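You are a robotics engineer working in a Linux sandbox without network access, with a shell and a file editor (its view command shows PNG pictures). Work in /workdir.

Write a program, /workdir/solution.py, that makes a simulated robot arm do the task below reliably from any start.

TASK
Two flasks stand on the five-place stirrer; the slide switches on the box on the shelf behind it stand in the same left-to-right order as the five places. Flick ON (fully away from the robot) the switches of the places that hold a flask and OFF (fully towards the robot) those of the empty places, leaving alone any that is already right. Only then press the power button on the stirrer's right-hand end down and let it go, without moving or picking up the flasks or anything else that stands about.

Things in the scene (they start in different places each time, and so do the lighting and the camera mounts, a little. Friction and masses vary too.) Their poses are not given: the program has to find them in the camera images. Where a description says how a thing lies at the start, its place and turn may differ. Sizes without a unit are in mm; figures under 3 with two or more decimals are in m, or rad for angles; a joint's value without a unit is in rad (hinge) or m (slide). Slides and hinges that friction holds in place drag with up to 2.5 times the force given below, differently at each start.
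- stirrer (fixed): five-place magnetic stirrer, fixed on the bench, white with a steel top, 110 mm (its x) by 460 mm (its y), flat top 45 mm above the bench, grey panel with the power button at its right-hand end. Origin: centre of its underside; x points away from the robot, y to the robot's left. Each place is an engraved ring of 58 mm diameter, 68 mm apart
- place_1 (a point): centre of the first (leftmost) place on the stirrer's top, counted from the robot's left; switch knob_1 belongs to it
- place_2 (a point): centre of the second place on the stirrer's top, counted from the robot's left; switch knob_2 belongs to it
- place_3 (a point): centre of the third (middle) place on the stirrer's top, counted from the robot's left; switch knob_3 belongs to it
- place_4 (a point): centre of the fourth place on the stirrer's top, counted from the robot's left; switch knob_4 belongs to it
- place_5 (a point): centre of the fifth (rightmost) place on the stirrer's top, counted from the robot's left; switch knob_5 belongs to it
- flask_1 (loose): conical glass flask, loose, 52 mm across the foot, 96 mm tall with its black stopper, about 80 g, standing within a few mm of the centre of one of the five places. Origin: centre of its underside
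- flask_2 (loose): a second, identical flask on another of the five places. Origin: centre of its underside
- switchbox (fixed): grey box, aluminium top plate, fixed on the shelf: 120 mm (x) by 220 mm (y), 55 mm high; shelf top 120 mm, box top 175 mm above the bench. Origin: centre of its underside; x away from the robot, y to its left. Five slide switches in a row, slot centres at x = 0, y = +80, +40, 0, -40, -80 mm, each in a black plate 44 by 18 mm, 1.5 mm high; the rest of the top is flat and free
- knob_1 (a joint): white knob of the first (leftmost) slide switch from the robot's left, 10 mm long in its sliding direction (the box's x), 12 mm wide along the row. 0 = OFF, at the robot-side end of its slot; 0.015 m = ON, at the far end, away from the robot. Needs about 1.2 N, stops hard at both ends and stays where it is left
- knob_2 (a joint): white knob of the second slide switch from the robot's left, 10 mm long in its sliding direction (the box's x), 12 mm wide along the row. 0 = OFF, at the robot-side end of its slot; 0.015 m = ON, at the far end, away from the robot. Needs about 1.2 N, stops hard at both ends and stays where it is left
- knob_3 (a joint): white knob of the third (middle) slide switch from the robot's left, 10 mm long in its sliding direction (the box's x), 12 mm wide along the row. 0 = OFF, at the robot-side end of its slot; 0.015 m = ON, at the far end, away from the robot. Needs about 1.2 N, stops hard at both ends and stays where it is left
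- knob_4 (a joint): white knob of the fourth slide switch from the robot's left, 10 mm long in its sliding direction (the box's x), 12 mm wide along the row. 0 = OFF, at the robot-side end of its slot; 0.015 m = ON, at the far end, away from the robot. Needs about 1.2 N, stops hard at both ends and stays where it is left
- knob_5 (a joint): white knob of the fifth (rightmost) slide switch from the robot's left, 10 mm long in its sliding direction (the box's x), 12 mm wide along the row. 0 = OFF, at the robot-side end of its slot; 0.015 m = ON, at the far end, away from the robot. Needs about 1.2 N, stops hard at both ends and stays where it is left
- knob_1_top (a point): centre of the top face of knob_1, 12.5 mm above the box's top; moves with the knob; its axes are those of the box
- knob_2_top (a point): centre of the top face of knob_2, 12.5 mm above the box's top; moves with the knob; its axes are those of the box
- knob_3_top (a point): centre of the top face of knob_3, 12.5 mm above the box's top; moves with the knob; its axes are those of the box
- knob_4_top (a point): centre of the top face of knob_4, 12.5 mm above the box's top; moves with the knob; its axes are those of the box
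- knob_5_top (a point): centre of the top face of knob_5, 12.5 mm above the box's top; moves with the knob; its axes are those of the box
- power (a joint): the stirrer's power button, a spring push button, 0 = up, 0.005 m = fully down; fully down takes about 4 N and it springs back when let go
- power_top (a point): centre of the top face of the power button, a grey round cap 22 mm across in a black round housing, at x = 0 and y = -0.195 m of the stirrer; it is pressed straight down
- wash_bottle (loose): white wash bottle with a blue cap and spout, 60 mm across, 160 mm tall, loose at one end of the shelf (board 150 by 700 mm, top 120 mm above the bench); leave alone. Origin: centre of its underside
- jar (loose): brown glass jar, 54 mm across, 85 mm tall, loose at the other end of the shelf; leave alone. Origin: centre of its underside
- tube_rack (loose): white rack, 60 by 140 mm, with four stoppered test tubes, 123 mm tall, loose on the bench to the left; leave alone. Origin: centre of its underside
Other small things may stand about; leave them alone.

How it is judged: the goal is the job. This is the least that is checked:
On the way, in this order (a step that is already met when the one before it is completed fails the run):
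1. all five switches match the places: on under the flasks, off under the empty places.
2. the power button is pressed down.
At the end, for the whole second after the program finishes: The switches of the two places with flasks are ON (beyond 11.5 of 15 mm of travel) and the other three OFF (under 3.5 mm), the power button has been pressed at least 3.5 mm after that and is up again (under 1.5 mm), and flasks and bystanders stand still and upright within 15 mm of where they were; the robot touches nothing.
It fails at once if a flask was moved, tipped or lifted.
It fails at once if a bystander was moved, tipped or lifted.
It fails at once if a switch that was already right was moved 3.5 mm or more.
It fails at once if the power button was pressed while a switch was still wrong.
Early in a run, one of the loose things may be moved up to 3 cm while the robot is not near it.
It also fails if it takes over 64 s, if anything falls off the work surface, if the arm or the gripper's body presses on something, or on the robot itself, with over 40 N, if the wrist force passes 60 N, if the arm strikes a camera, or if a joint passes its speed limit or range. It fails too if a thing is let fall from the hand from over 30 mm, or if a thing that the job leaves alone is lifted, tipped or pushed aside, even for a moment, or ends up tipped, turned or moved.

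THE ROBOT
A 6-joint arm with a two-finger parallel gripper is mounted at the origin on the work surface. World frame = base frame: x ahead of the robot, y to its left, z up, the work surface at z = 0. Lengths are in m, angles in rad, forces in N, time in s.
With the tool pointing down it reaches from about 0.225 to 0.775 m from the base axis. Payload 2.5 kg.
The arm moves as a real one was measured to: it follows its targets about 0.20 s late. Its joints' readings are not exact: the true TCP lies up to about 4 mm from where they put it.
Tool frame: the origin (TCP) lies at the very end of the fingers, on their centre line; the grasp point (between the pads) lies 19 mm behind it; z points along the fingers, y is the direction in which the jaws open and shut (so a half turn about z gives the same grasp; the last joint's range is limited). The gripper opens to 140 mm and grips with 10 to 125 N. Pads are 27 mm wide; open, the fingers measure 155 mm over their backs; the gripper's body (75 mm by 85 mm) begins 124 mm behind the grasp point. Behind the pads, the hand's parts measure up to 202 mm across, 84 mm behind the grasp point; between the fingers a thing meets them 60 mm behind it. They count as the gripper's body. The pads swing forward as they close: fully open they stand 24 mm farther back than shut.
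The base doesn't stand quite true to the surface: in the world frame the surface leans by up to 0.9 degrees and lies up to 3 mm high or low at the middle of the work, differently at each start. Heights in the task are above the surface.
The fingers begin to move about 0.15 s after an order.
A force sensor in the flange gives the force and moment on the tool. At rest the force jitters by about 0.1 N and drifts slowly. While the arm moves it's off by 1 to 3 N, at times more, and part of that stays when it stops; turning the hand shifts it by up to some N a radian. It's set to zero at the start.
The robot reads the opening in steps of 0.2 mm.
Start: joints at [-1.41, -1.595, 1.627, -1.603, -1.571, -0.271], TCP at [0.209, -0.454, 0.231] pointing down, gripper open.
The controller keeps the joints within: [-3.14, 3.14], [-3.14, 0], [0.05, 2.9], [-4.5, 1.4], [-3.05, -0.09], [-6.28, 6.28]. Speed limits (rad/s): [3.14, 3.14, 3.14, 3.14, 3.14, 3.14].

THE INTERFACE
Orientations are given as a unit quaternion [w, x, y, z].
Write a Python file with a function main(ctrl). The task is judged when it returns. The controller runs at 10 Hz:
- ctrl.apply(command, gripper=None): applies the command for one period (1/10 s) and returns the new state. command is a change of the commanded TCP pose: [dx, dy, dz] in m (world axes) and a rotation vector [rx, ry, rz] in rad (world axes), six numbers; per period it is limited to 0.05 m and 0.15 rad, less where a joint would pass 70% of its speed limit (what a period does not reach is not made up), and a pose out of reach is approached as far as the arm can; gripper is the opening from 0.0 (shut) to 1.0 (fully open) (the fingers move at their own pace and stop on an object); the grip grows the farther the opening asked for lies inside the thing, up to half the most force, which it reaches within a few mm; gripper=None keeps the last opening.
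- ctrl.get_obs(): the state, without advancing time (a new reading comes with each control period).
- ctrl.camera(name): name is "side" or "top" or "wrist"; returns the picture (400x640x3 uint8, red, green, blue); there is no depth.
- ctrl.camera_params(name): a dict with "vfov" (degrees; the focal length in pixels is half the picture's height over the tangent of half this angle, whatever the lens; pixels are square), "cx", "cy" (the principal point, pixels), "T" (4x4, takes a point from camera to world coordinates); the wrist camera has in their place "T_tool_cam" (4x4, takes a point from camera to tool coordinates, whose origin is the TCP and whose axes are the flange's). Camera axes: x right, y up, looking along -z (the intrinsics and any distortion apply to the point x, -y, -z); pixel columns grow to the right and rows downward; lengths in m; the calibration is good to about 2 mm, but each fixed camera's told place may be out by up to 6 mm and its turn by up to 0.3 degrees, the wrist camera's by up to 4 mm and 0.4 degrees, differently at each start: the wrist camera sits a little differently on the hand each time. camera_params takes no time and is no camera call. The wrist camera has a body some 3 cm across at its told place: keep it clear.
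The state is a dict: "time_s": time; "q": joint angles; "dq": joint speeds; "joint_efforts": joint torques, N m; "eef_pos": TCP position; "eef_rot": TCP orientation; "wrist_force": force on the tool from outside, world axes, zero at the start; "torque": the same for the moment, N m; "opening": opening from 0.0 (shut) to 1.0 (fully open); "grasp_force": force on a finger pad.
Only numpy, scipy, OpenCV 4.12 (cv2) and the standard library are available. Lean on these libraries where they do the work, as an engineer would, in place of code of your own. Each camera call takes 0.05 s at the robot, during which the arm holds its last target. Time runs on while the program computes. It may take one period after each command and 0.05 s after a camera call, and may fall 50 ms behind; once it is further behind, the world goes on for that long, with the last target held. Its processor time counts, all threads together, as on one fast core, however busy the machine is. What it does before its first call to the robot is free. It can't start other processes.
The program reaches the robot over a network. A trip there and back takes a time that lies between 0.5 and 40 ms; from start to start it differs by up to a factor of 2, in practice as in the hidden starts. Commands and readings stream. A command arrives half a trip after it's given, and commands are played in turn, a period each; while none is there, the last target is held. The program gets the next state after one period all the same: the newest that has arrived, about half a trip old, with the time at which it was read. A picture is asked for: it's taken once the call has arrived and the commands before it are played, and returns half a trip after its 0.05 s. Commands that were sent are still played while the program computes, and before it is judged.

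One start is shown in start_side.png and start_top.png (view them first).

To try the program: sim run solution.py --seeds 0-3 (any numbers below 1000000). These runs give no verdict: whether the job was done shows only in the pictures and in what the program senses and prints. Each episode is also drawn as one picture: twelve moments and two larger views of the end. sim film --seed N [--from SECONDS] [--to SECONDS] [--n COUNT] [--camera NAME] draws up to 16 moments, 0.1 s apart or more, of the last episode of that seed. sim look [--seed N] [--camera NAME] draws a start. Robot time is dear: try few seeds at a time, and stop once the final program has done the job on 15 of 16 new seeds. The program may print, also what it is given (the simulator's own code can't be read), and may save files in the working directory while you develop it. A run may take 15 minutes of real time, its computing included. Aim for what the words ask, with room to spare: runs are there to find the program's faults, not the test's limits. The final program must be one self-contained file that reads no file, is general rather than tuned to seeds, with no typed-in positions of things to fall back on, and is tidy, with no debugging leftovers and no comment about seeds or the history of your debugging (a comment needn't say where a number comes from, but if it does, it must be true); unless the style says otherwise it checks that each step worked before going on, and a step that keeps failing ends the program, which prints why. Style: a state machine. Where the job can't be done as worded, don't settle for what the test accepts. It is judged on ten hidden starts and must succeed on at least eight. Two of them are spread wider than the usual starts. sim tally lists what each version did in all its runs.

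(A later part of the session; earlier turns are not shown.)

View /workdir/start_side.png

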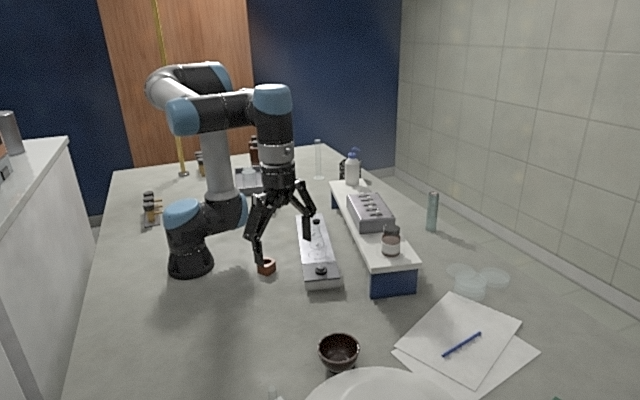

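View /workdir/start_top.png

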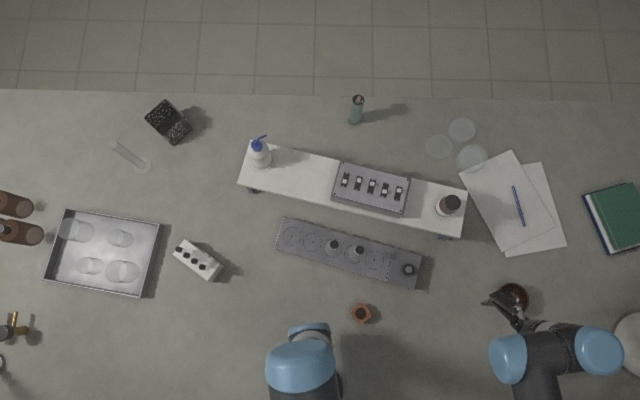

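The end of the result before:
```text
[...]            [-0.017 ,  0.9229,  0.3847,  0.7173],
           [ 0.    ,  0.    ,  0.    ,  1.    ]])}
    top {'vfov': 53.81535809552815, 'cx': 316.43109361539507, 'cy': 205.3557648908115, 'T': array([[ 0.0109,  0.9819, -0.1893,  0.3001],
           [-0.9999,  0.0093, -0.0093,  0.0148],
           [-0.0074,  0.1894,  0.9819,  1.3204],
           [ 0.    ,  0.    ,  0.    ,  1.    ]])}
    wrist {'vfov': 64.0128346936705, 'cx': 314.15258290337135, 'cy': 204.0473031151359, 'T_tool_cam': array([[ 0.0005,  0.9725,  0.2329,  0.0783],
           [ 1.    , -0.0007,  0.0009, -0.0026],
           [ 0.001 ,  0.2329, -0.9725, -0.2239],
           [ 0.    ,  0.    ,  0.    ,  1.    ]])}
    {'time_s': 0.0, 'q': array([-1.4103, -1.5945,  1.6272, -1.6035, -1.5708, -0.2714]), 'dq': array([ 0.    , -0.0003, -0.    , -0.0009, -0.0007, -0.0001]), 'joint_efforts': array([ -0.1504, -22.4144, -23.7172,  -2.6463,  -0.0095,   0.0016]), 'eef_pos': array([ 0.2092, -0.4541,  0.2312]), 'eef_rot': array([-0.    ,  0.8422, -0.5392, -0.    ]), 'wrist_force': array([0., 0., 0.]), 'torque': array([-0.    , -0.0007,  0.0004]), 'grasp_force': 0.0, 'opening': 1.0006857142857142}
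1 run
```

```bash
cd /workdir; cat > p1.py <<'E'
import numpy as np, cv2, pickle, time
from scipy.spatial.transform import Rotation as Rot
def down(yaw): return Rot.from_euler('z',yaw)*Rot.from_euler('x',np.pi)
def rot(o): return Rot.from_quat(o['eef_rot'],scalar_first=True)
def warp(img,T,par,z,c,n,res):
    f=200/np.tan(np.radians(par['vfov'])/2)
    K=np.array([[f,0,par['cx']],[0,f,par['cy']],[0,0,1]])
    P=K@np.diag([1,-1,-1])@np.linalg.inv(T)[:3]
    A=np.array([[0,-res,c[0]+res*n/2],[-res,0,c[1]+res*n/2],[0,0,z],[0,0,1]])
    return cv2.warpPerspective(img,P@A,(n,n),flags=cv2.INTER_LINEAR|cv2.WARP_INVERSE_MAP),A
def findbox(img,par):
    g=cv2.cvtColor(img,cv2.COLOR_RGB2GRAY).astype(np.float32)
    res=.003
    w,A=warp(g,par['T'],par,.176,(.6,0),260,res)
    best=(-1,)
    for a in np.radians(np.arange(-42,43,3)):
        v,u=np.mgrid[-36:37,-36:37]*-res
        x=np.cos(a)*v+np.sin(a)*u; y=-np.sin(a)*v+np.cos(a)*u
        m=(abs(x)<.04)&(abs(y)<.1)
        pl=((abs(x)<.022)&(abs((y+.02)%.04-.02)<.009)&m).astype(np.float32)
        t=np.where(m,pl[m].mean()-pl,0).astype(np.float32)
        r=cv2.matchTemplate(w,t,cv2.TM_CCOEFF)
        _,s,_,l=cv2.minMaxLoc(r)
        if s>best[0]: best=(s,a,(A@[l[0]+36,l[1]+36,1])[:3])
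    return best
def main(ctrl):
    o=ctrl.get_obs(); S={'p':o['eef_pos'].copy(),'r':rot(o)}; D=[]
    def move(p,r,T,g=None):
        n=int(T*10); p0,r0=S['p'],S['r']; rv=(r*r0.inv()).as_rotvec(); s0=0
        for i in range(1,n+1):
            s=i/n; s=s*s*(3-2*s)
            ctrl.apply(np.r_[(s-s0)*(p-p0),(s-s0)*rv],g); s0=s
        S['p'],S['r']=np.array(p),r
        for i in range(6): o=ctrl.apply(np.zeros(6))
        print(np.round(o['eef_pos']-p,4),np.round(o['wrist_force'],1),o['opening'],np.round(o['q'],2))
    def snap(n):
        D.append((n,ctrl.camera(n),ctrl.camera_params(n),ctrl.get_obs()))
    snap('top');snap('side');snap('wrist')
    s,a,b=findbox(D[0][1],D[0][2]); print(s,a,b)
    move(S['p']+[0,0,.12],S['r'],1,0.)
    ex=np.array([np.cos(a),np.sin(a),0]);Z=np.array([0,0,1.])
    move(b-.27*ex+.17*Z,down(a),2.5); snap('wrist')
    move(b-.27*ex+.06*Z,down(a),1.); snap('wrist')
    move(b-.06*ex+.06*Z,down(a),1.5); snap('wrist');snap('side')
    move(b-.04*ex+.03*Z,down(a),1.); snap('wrist')
    pickle.dump(D,open(f'd/p1_{b[0]:.3f}_{b[1]:.3f}.pkl','wb'))
E
sim run p1.py --seeds 0-2; ls d
cat > mont.py <<'E'
import sys,pickle,cv2,numpy as np
rows=[]
for f in sys.argv[1:]:
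    D=pickle.load(open(f,'rb')); w=[d[1][...,::-1] for d in D if d[0]=='wrist'][1:]
    rows.append(np.vstack(w))
cv2.imwrite('m.png',np.hstack(rows))
E
python3 mont.py d/p1*
```

View /workdir/m.png

```text
seed 0: ran (11.95 s)
  peaks (forces smoothed over 0.04 s; joint_speed as a share of its limit): {'wrist_N': 0.89, 'joint_speed': 0.26}
  printed:
    17060.048828125 0.20943951023931956 [0.639 0.096 0.176]
    [-0. -0. -0.] [ 0.1  0.2 -0.3] 0.0 [-1.41 -1.56  1.28 -1.29 -1.57 -0.27]
    [-0.     -0.0001  0.    ] [-10.3  -5.5  -0.2] 0.0 [-0.26 -1.86  1.55 -1.26 -1.57 -0.47]
    [ 0.     -0.      0.0001] [-9.9 -5.  -0. ] 0.0 [-0.26 -1.9   1.87 -1.53 -1.57 -0.47]
    [-0. -0. -0.] [-10.1  -5.3  -0.1] 0.0 [-0.09 -1.38  1.39 -1.57 -1.57 -0.3 ]
    [-0.  0. -0.] [-9.9 -5.1  0.2] 0.0 [-0.08 -1.33  1.4  -1.64 -1.57 -0.29]
seed 1: ran (11.93 s)
  peaks (forces smoothed over 0.04 s; joint_speed as a share of its limit): {'wrist_N': 0.9, 'joint_speed': 0.33}
  printed:
    18094.529296875 -0.3141592653589793 [0.639 0.042 0.176]
    [-0.      0.     -0.0001] [-0.   0.2 -0.3] 0.0 [-1.41 -1.56  1.28 -1.29 -1.57 -0.27]
    [-0. -0. -0.] [2.3 4.2 0.1] 0.0 [-0.02 -1.8   1.51 -1.28 -1.57  0.29]
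    [-0.  0.  0.] [2.5 4.6 0.1] 0.0 [-0.02 -1.84  1.82 -1.55 -1.57  0.29]
    [-0.0001 -0.     -0.    ] [2.  4.5 0. ] 0.0 [-0.13 -1.39  1.39 -1.57 -1.57  0.19]
    [-0. -0.  0.] [2.5 4.3 0.3] 0.0 [-0.13 -1.34  1.41 -1.64 -1.57  0.18]
seed 2: ran (12.1 s, 0.06 s of it while the program computed)
  peaks (forces smoothed over 0.04 s; joint_speed as a share of its limit): {'wrist_N': 0.9, 'joint_speed': 0.22}
  printed:
    12700.599609375 -0.4188790204786391 [ 0.678 -0.138  0.176]
    [ 0. -0. -0.] [-0.4 -0.1 -0.4] 0.0 [-1.41 -1.56  1.28 -1.29 -1.57 -0.27]
    [-0. -0.  0.] [ 0.4  1.  -0.1] 0.0 [-0.38 -1.73  1.45 -1.29 -1.57  0.04]
    [-0.     -0.      0.0001] [0.1 1.2 0. ] 0.0 [-0.38 -1.76  1.76 -1.57 -1.57  0.04]
    [-0. -0.  0.] [ 0.2  1.4 -0.3] 0.0 [-0.39 -1.27  1.24 -1.54 -1.57  0.03]
    [-0. -0.  0.] [-0.1  1.3 -0.1] 0.0 [-0.39 -1.22  1.25 -1.6  -1.57  0.02]
seed 0 drawn, picture: /workdir/pics/film_4_0.png
seed 1 drawn, picture: /workdir/pics/film_4_1.png
seed 2 drawn, picture: /workdir/pics/film_4_2.png
3 run
p1_0.639_0.042.pkl
p1_0.639_0.096.pkl
p1_0.678_-0.138.pkl
```

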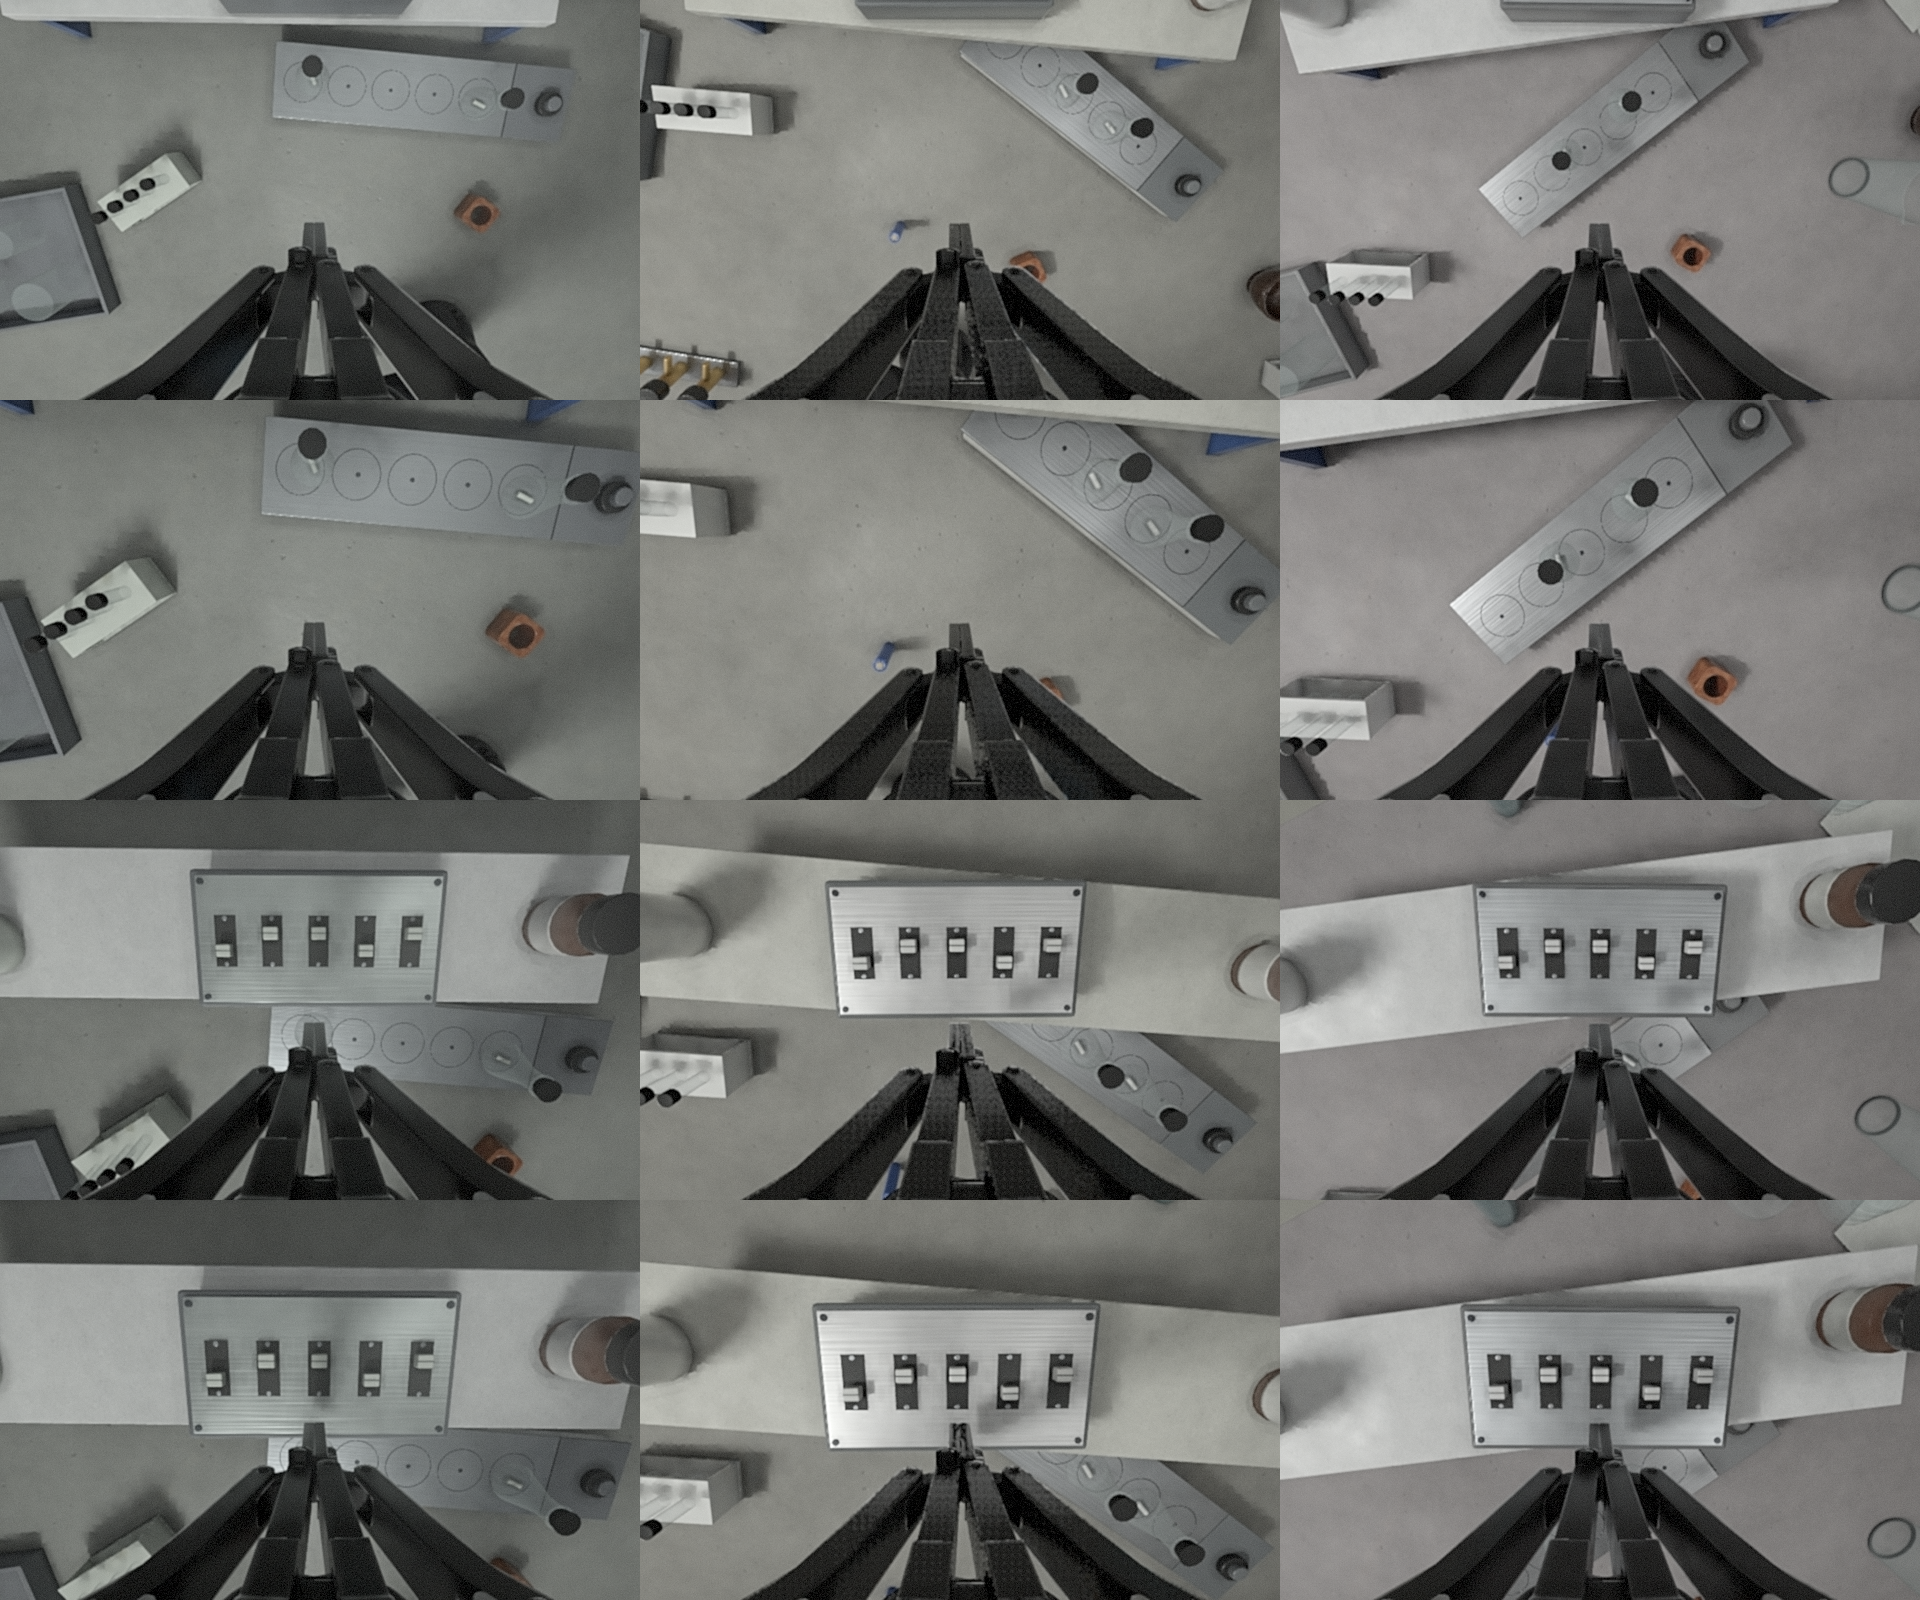

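```bash
cd /workdir; cat > an.py <<'E'
import pickle,cv2,numpy as np,glob
from p1 import *
def TT(d):
    if 'T' in d[2]: return d[2]['T']
    T=np.eye(4);T[:3,:3]=rot(d[3]).as_matrix();T[:3,3]=d[3]['eef_pos'];return T@d[2]['T_tool_cam']
if __name__=='__main__':
  out=[];o2=[]
  for f in sorted(glob.glob('d/p1*')):
    D=pickle.load(open(f,'rb'))
    out.append(np.vstack([warp(D[i][1][...,::-1],TT(D[i]),D[i][2],.045,(.5,-.07),640,.001)[0][120:520] for i in (0,3,4)]))
    d=D[-1]
    o2.append(np.vstack([cv2.resize(d[1][80:290,160:480,::-1],None,fx=2,fy=2,interpolation=cv2.INTER_CUBIC),cv2.resize(d[1][200:280,280:360,::-1],None,fx=8,fy=8,interpolation=cv2.INTER_CUBIC)]))
    P=d[2];T=np.linalg.inv(P['T_tool_cam']);f_=200/np.tan(np.radians(P['vfov'])/2)
    for p in ([.0135,.007,0],[.0135,0,0],[.0135,-.007,0]):
        c=T@np.r_[p,1];print(P['cx']+f_*c[0]/-c[2],P['cy']+f_*c[1]/c[2])
    print(P)
  cv2.imwrite('m.png',np.hstack(out));cv2.imwrite('m2.png',np.hstack(o2))
E
python3 an.py
```

View /workdir/m.png

View /workdir/m2.png

View /workdir/pics/film_4_2.png

```text
327.5584835339243 218.95890827960164
317.93582660414927 218.95169011385923
308.31366998969605 218.9444723234143
{'vfov': 64.0128346936705, 'cx': 314.15258290337135, 'cy': 204.0473031151359, 'T_tool_cam': array([[ 4.88997900e-04,  9.72502446e-01,  2.32892149e-01,
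         7.82563938e-02],
       [ 9.99999374e-01, -7.09860675e-04,  8.64536012e-04,
        -2.55866371e-03],
       [ 1.00608436e-03,  2.32891580e-01, -9.72502185e-01,
        -2.23859481e-01],
       [ 0.00000000e+00,  0.00000000e+00,  0.00000000e+00,
         1.00000000e+00]])}
327.5584492436981 218.959183435037
317.9357641970423 218.95196524104946
308.31357946863216 218.94474742236198
{'vfov': 64.0128346936705, 'cx': 314.15258290337135, 'cy': 204.0473031151359, 'T_tool_cam': array([[ 4.88997900e-04,  9.72502446e-01,  2.32892149e-01,
         7.82563993e-02],
       [ 9.99999374e-01, -7.09860675e-04,  8.64536012e-04,
        -2.55861097e-03],
       [ 1.00608436e-03,  2.32891580e-01, -9.72502185e-01,
        -2.23858780e-01],
       [ 0.00000000e+00,  0.00000000e+00,  0.00000000e+00,
         1.00000000e+00]])}
327.561296674274 218.9580716434968
317.9386272061887 218.95085349015434
308.3164580547253 218.94363571210923
{'vfov': 64.0128346936705, 'cx': 314.15258290337135, 'cy': 204.0473031151359, 'T_tool_cam': array([[ 4.88997900e-04,  9.72502446e-01,  2.32892149e-01,
         7.82557171e-02],
       [ 9.99999374e-01, -7.09860675e-04,  8.64536012e-04,
        -2.56069733e-03],
       [ 1.00608436e-03,  2.32891580e-01, -9.72502185e-01,
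        -2.23859335e-01],
       [ 0.00000000e+00,  0.00000000e+00,  0.00000000e+00,
         1.00000000e+00]])}
```

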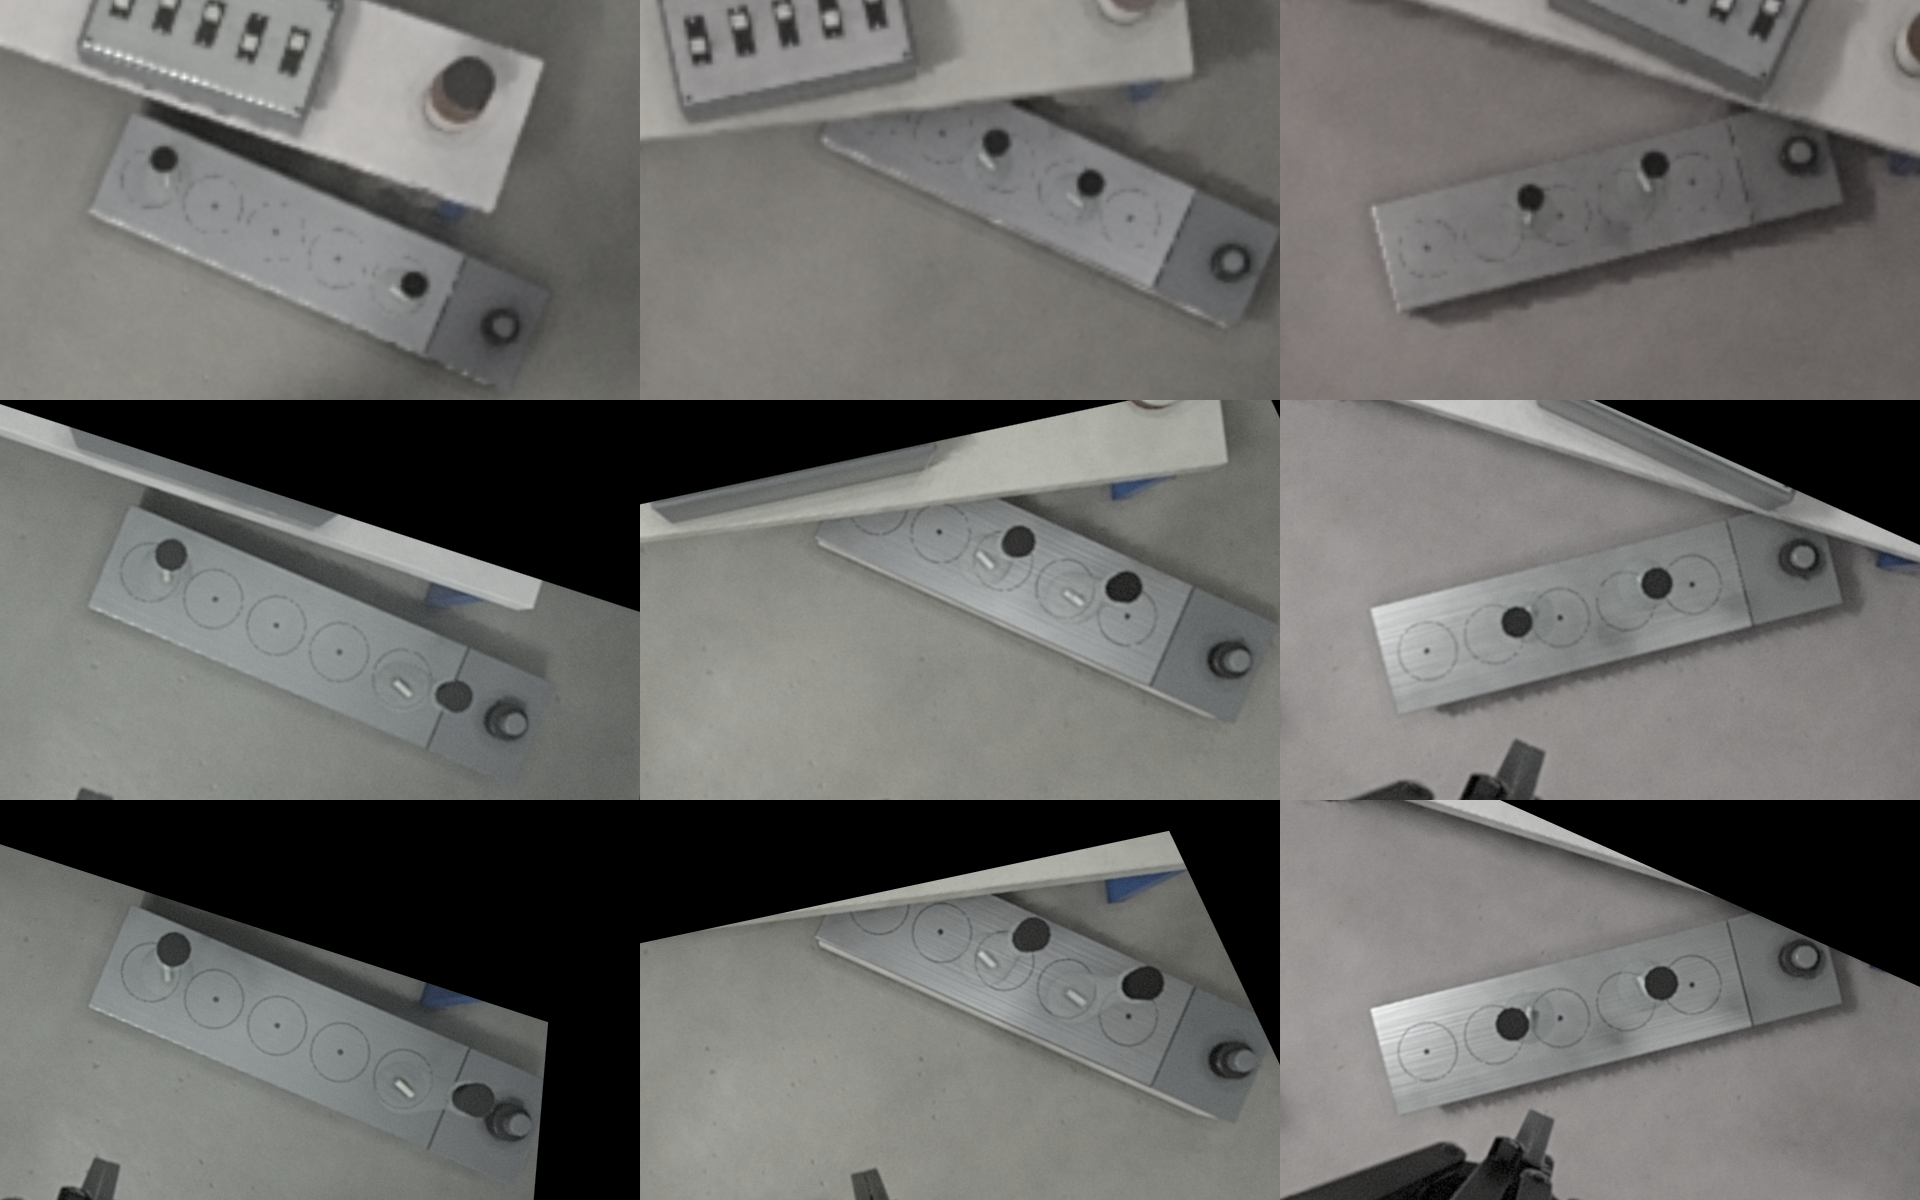

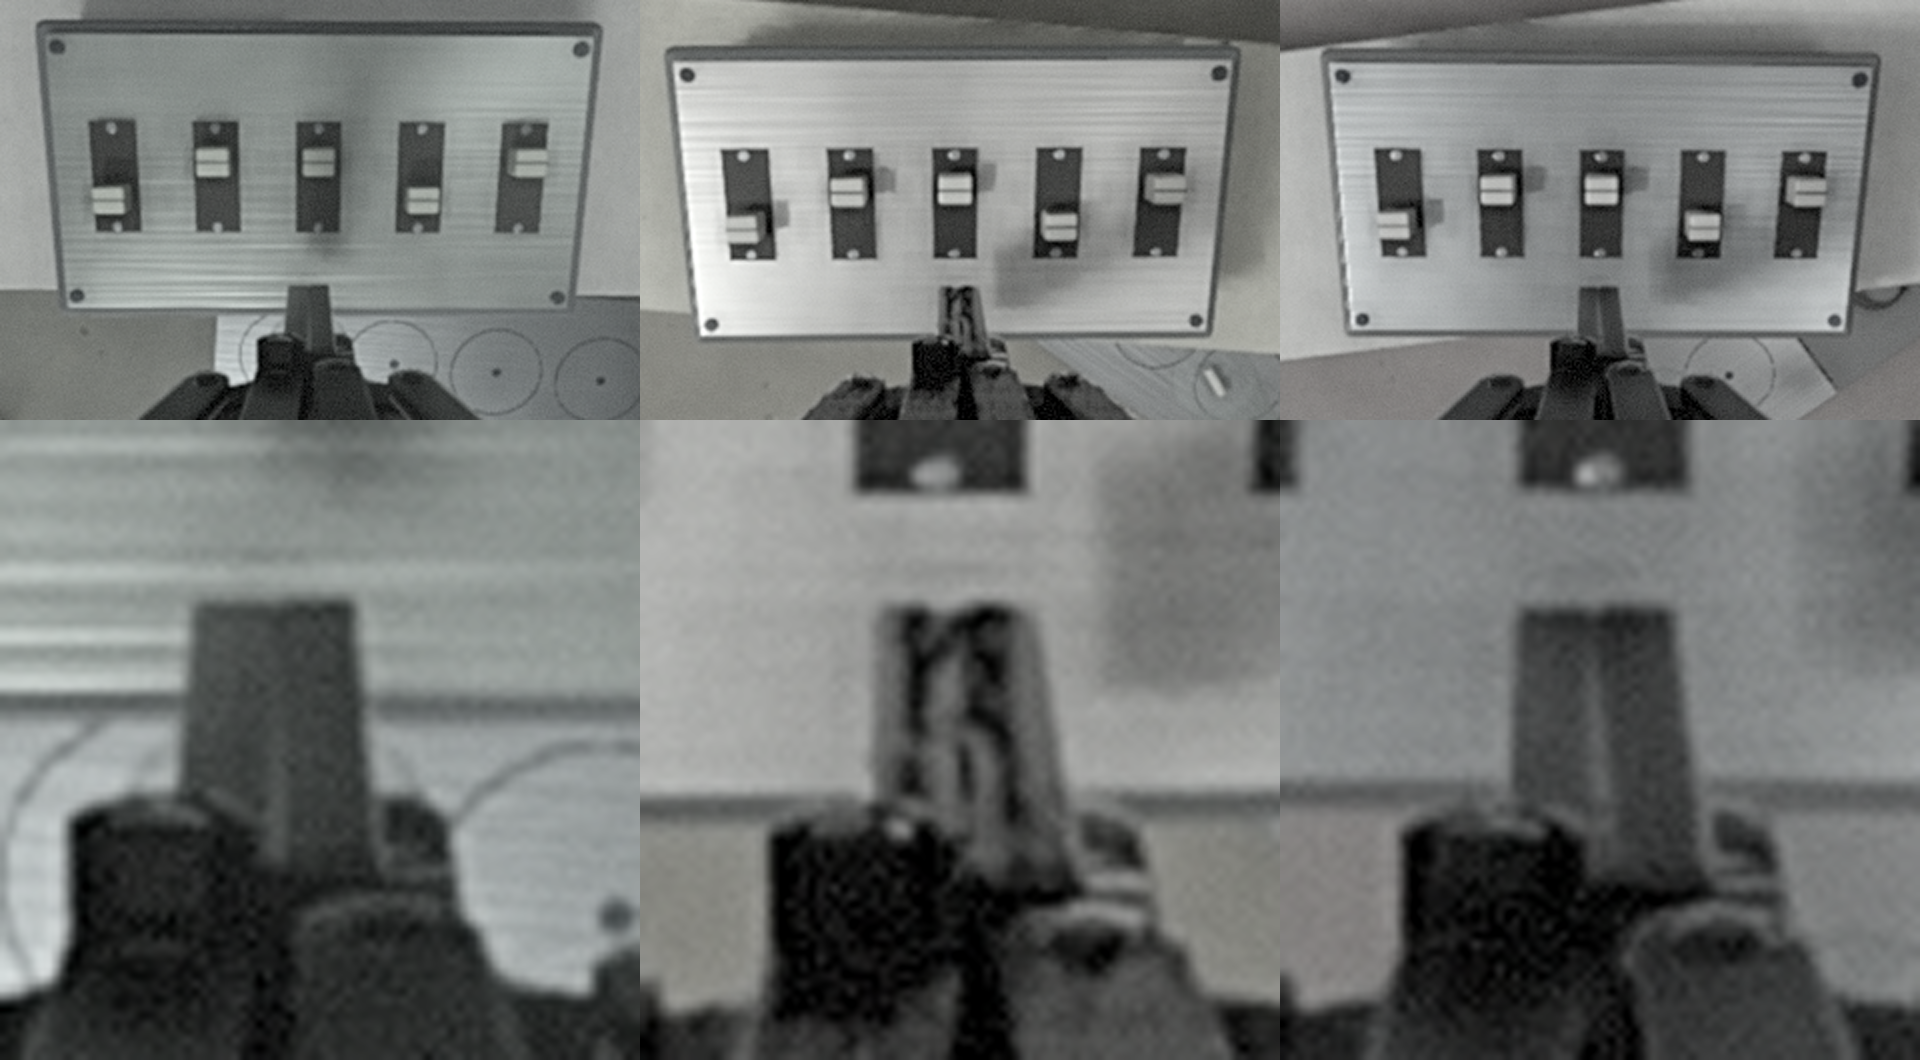

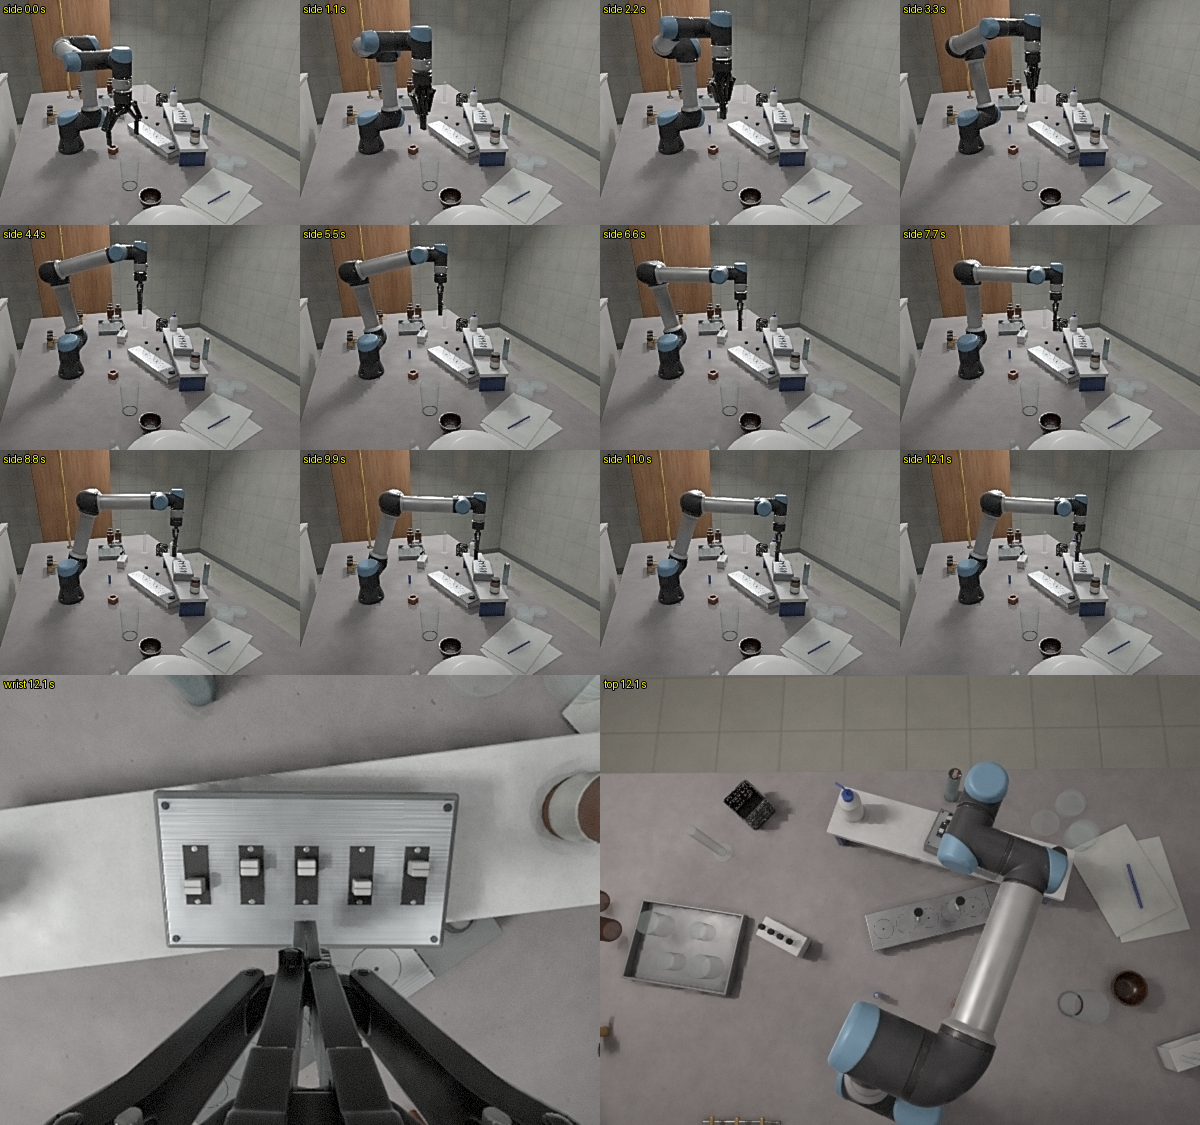

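```bash
cd /workdir; mkdir -p L; for s in $(seq 100 179); do f=$(sim look --seed $s --camera top | awk '{print $2}'); mv $f L/$s.png; done; ls L | wc -l; sim tally
python3 -c "
import pickle,glob,numpy as np
np.set_printoptions(precision=4,suppress=True)
for f in glob.glob('d/p1*'): print(pickle.load(open(f,'rb'))[0][2])
import cv2
im=[cv2.imread(f'L/{i}.png')[70:320,160:500] for i in range(100,140)]
cv2.imwrite('m.png',np.vstack([np.hstack(im[i:i+5]) for i in range(0,40,5)]))"
```

View /workdir/m.png

```text
80
version 1, p0.py: 1 runs, on seeds 0; peak wrist force 0 N, highest fall 0 mm, largest shift of a thing to be left alone 0 mm
version 2, p1.py: 3 runs, on seeds 0-2; peak wrist force 1 N, highest fall 0 mm, largest shift of a thing to be left alone 0 mm
The program as it stands hasn't run.
{'vfov': 53.81535809552815, 'cx': 316.43109361539507, 'cy': 205.3557648908115, 'T': array([[ 0.0144,  0.983 , -0.1829,  0.3153],
       [-0.9995,  0.019 ,  0.0234,  0.0476],
       [ 0.0265,  0.1825,  0.9829,  1.3023],
       [ 0.    ,  0.    ,  0.    ,  1.    ]])}
{'vfov': 53.81535809552815, 'cx': 316.43109361539507, 'cy': 205.3557648908115, 'T': array([[ 0.0024,  0.9813, -0.1926,  0.2935],
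       [-0.9992, -0.0053, -0.0395,  0.0044],
       [-0.0397,  0.1925,  0.9805,  1.2995],
       [ 0.    ,  0.    ,  0.    ,  1.    ]])}
{'vfov': 53.81535809552815, 'cx': 316.43109361539507, 'cy': 205.3557648908115, 'T': array([[ 0.0109,  0.9819, -0.1893,  0.3001],
       [-0.9999,  0.0093, -0.0093,  0.0148],
       [-0.0074,  0.1894,  0.9819,  1.3204],
       [ 0.    ,  0.    ,  0.    ,  1.    ]])}
```

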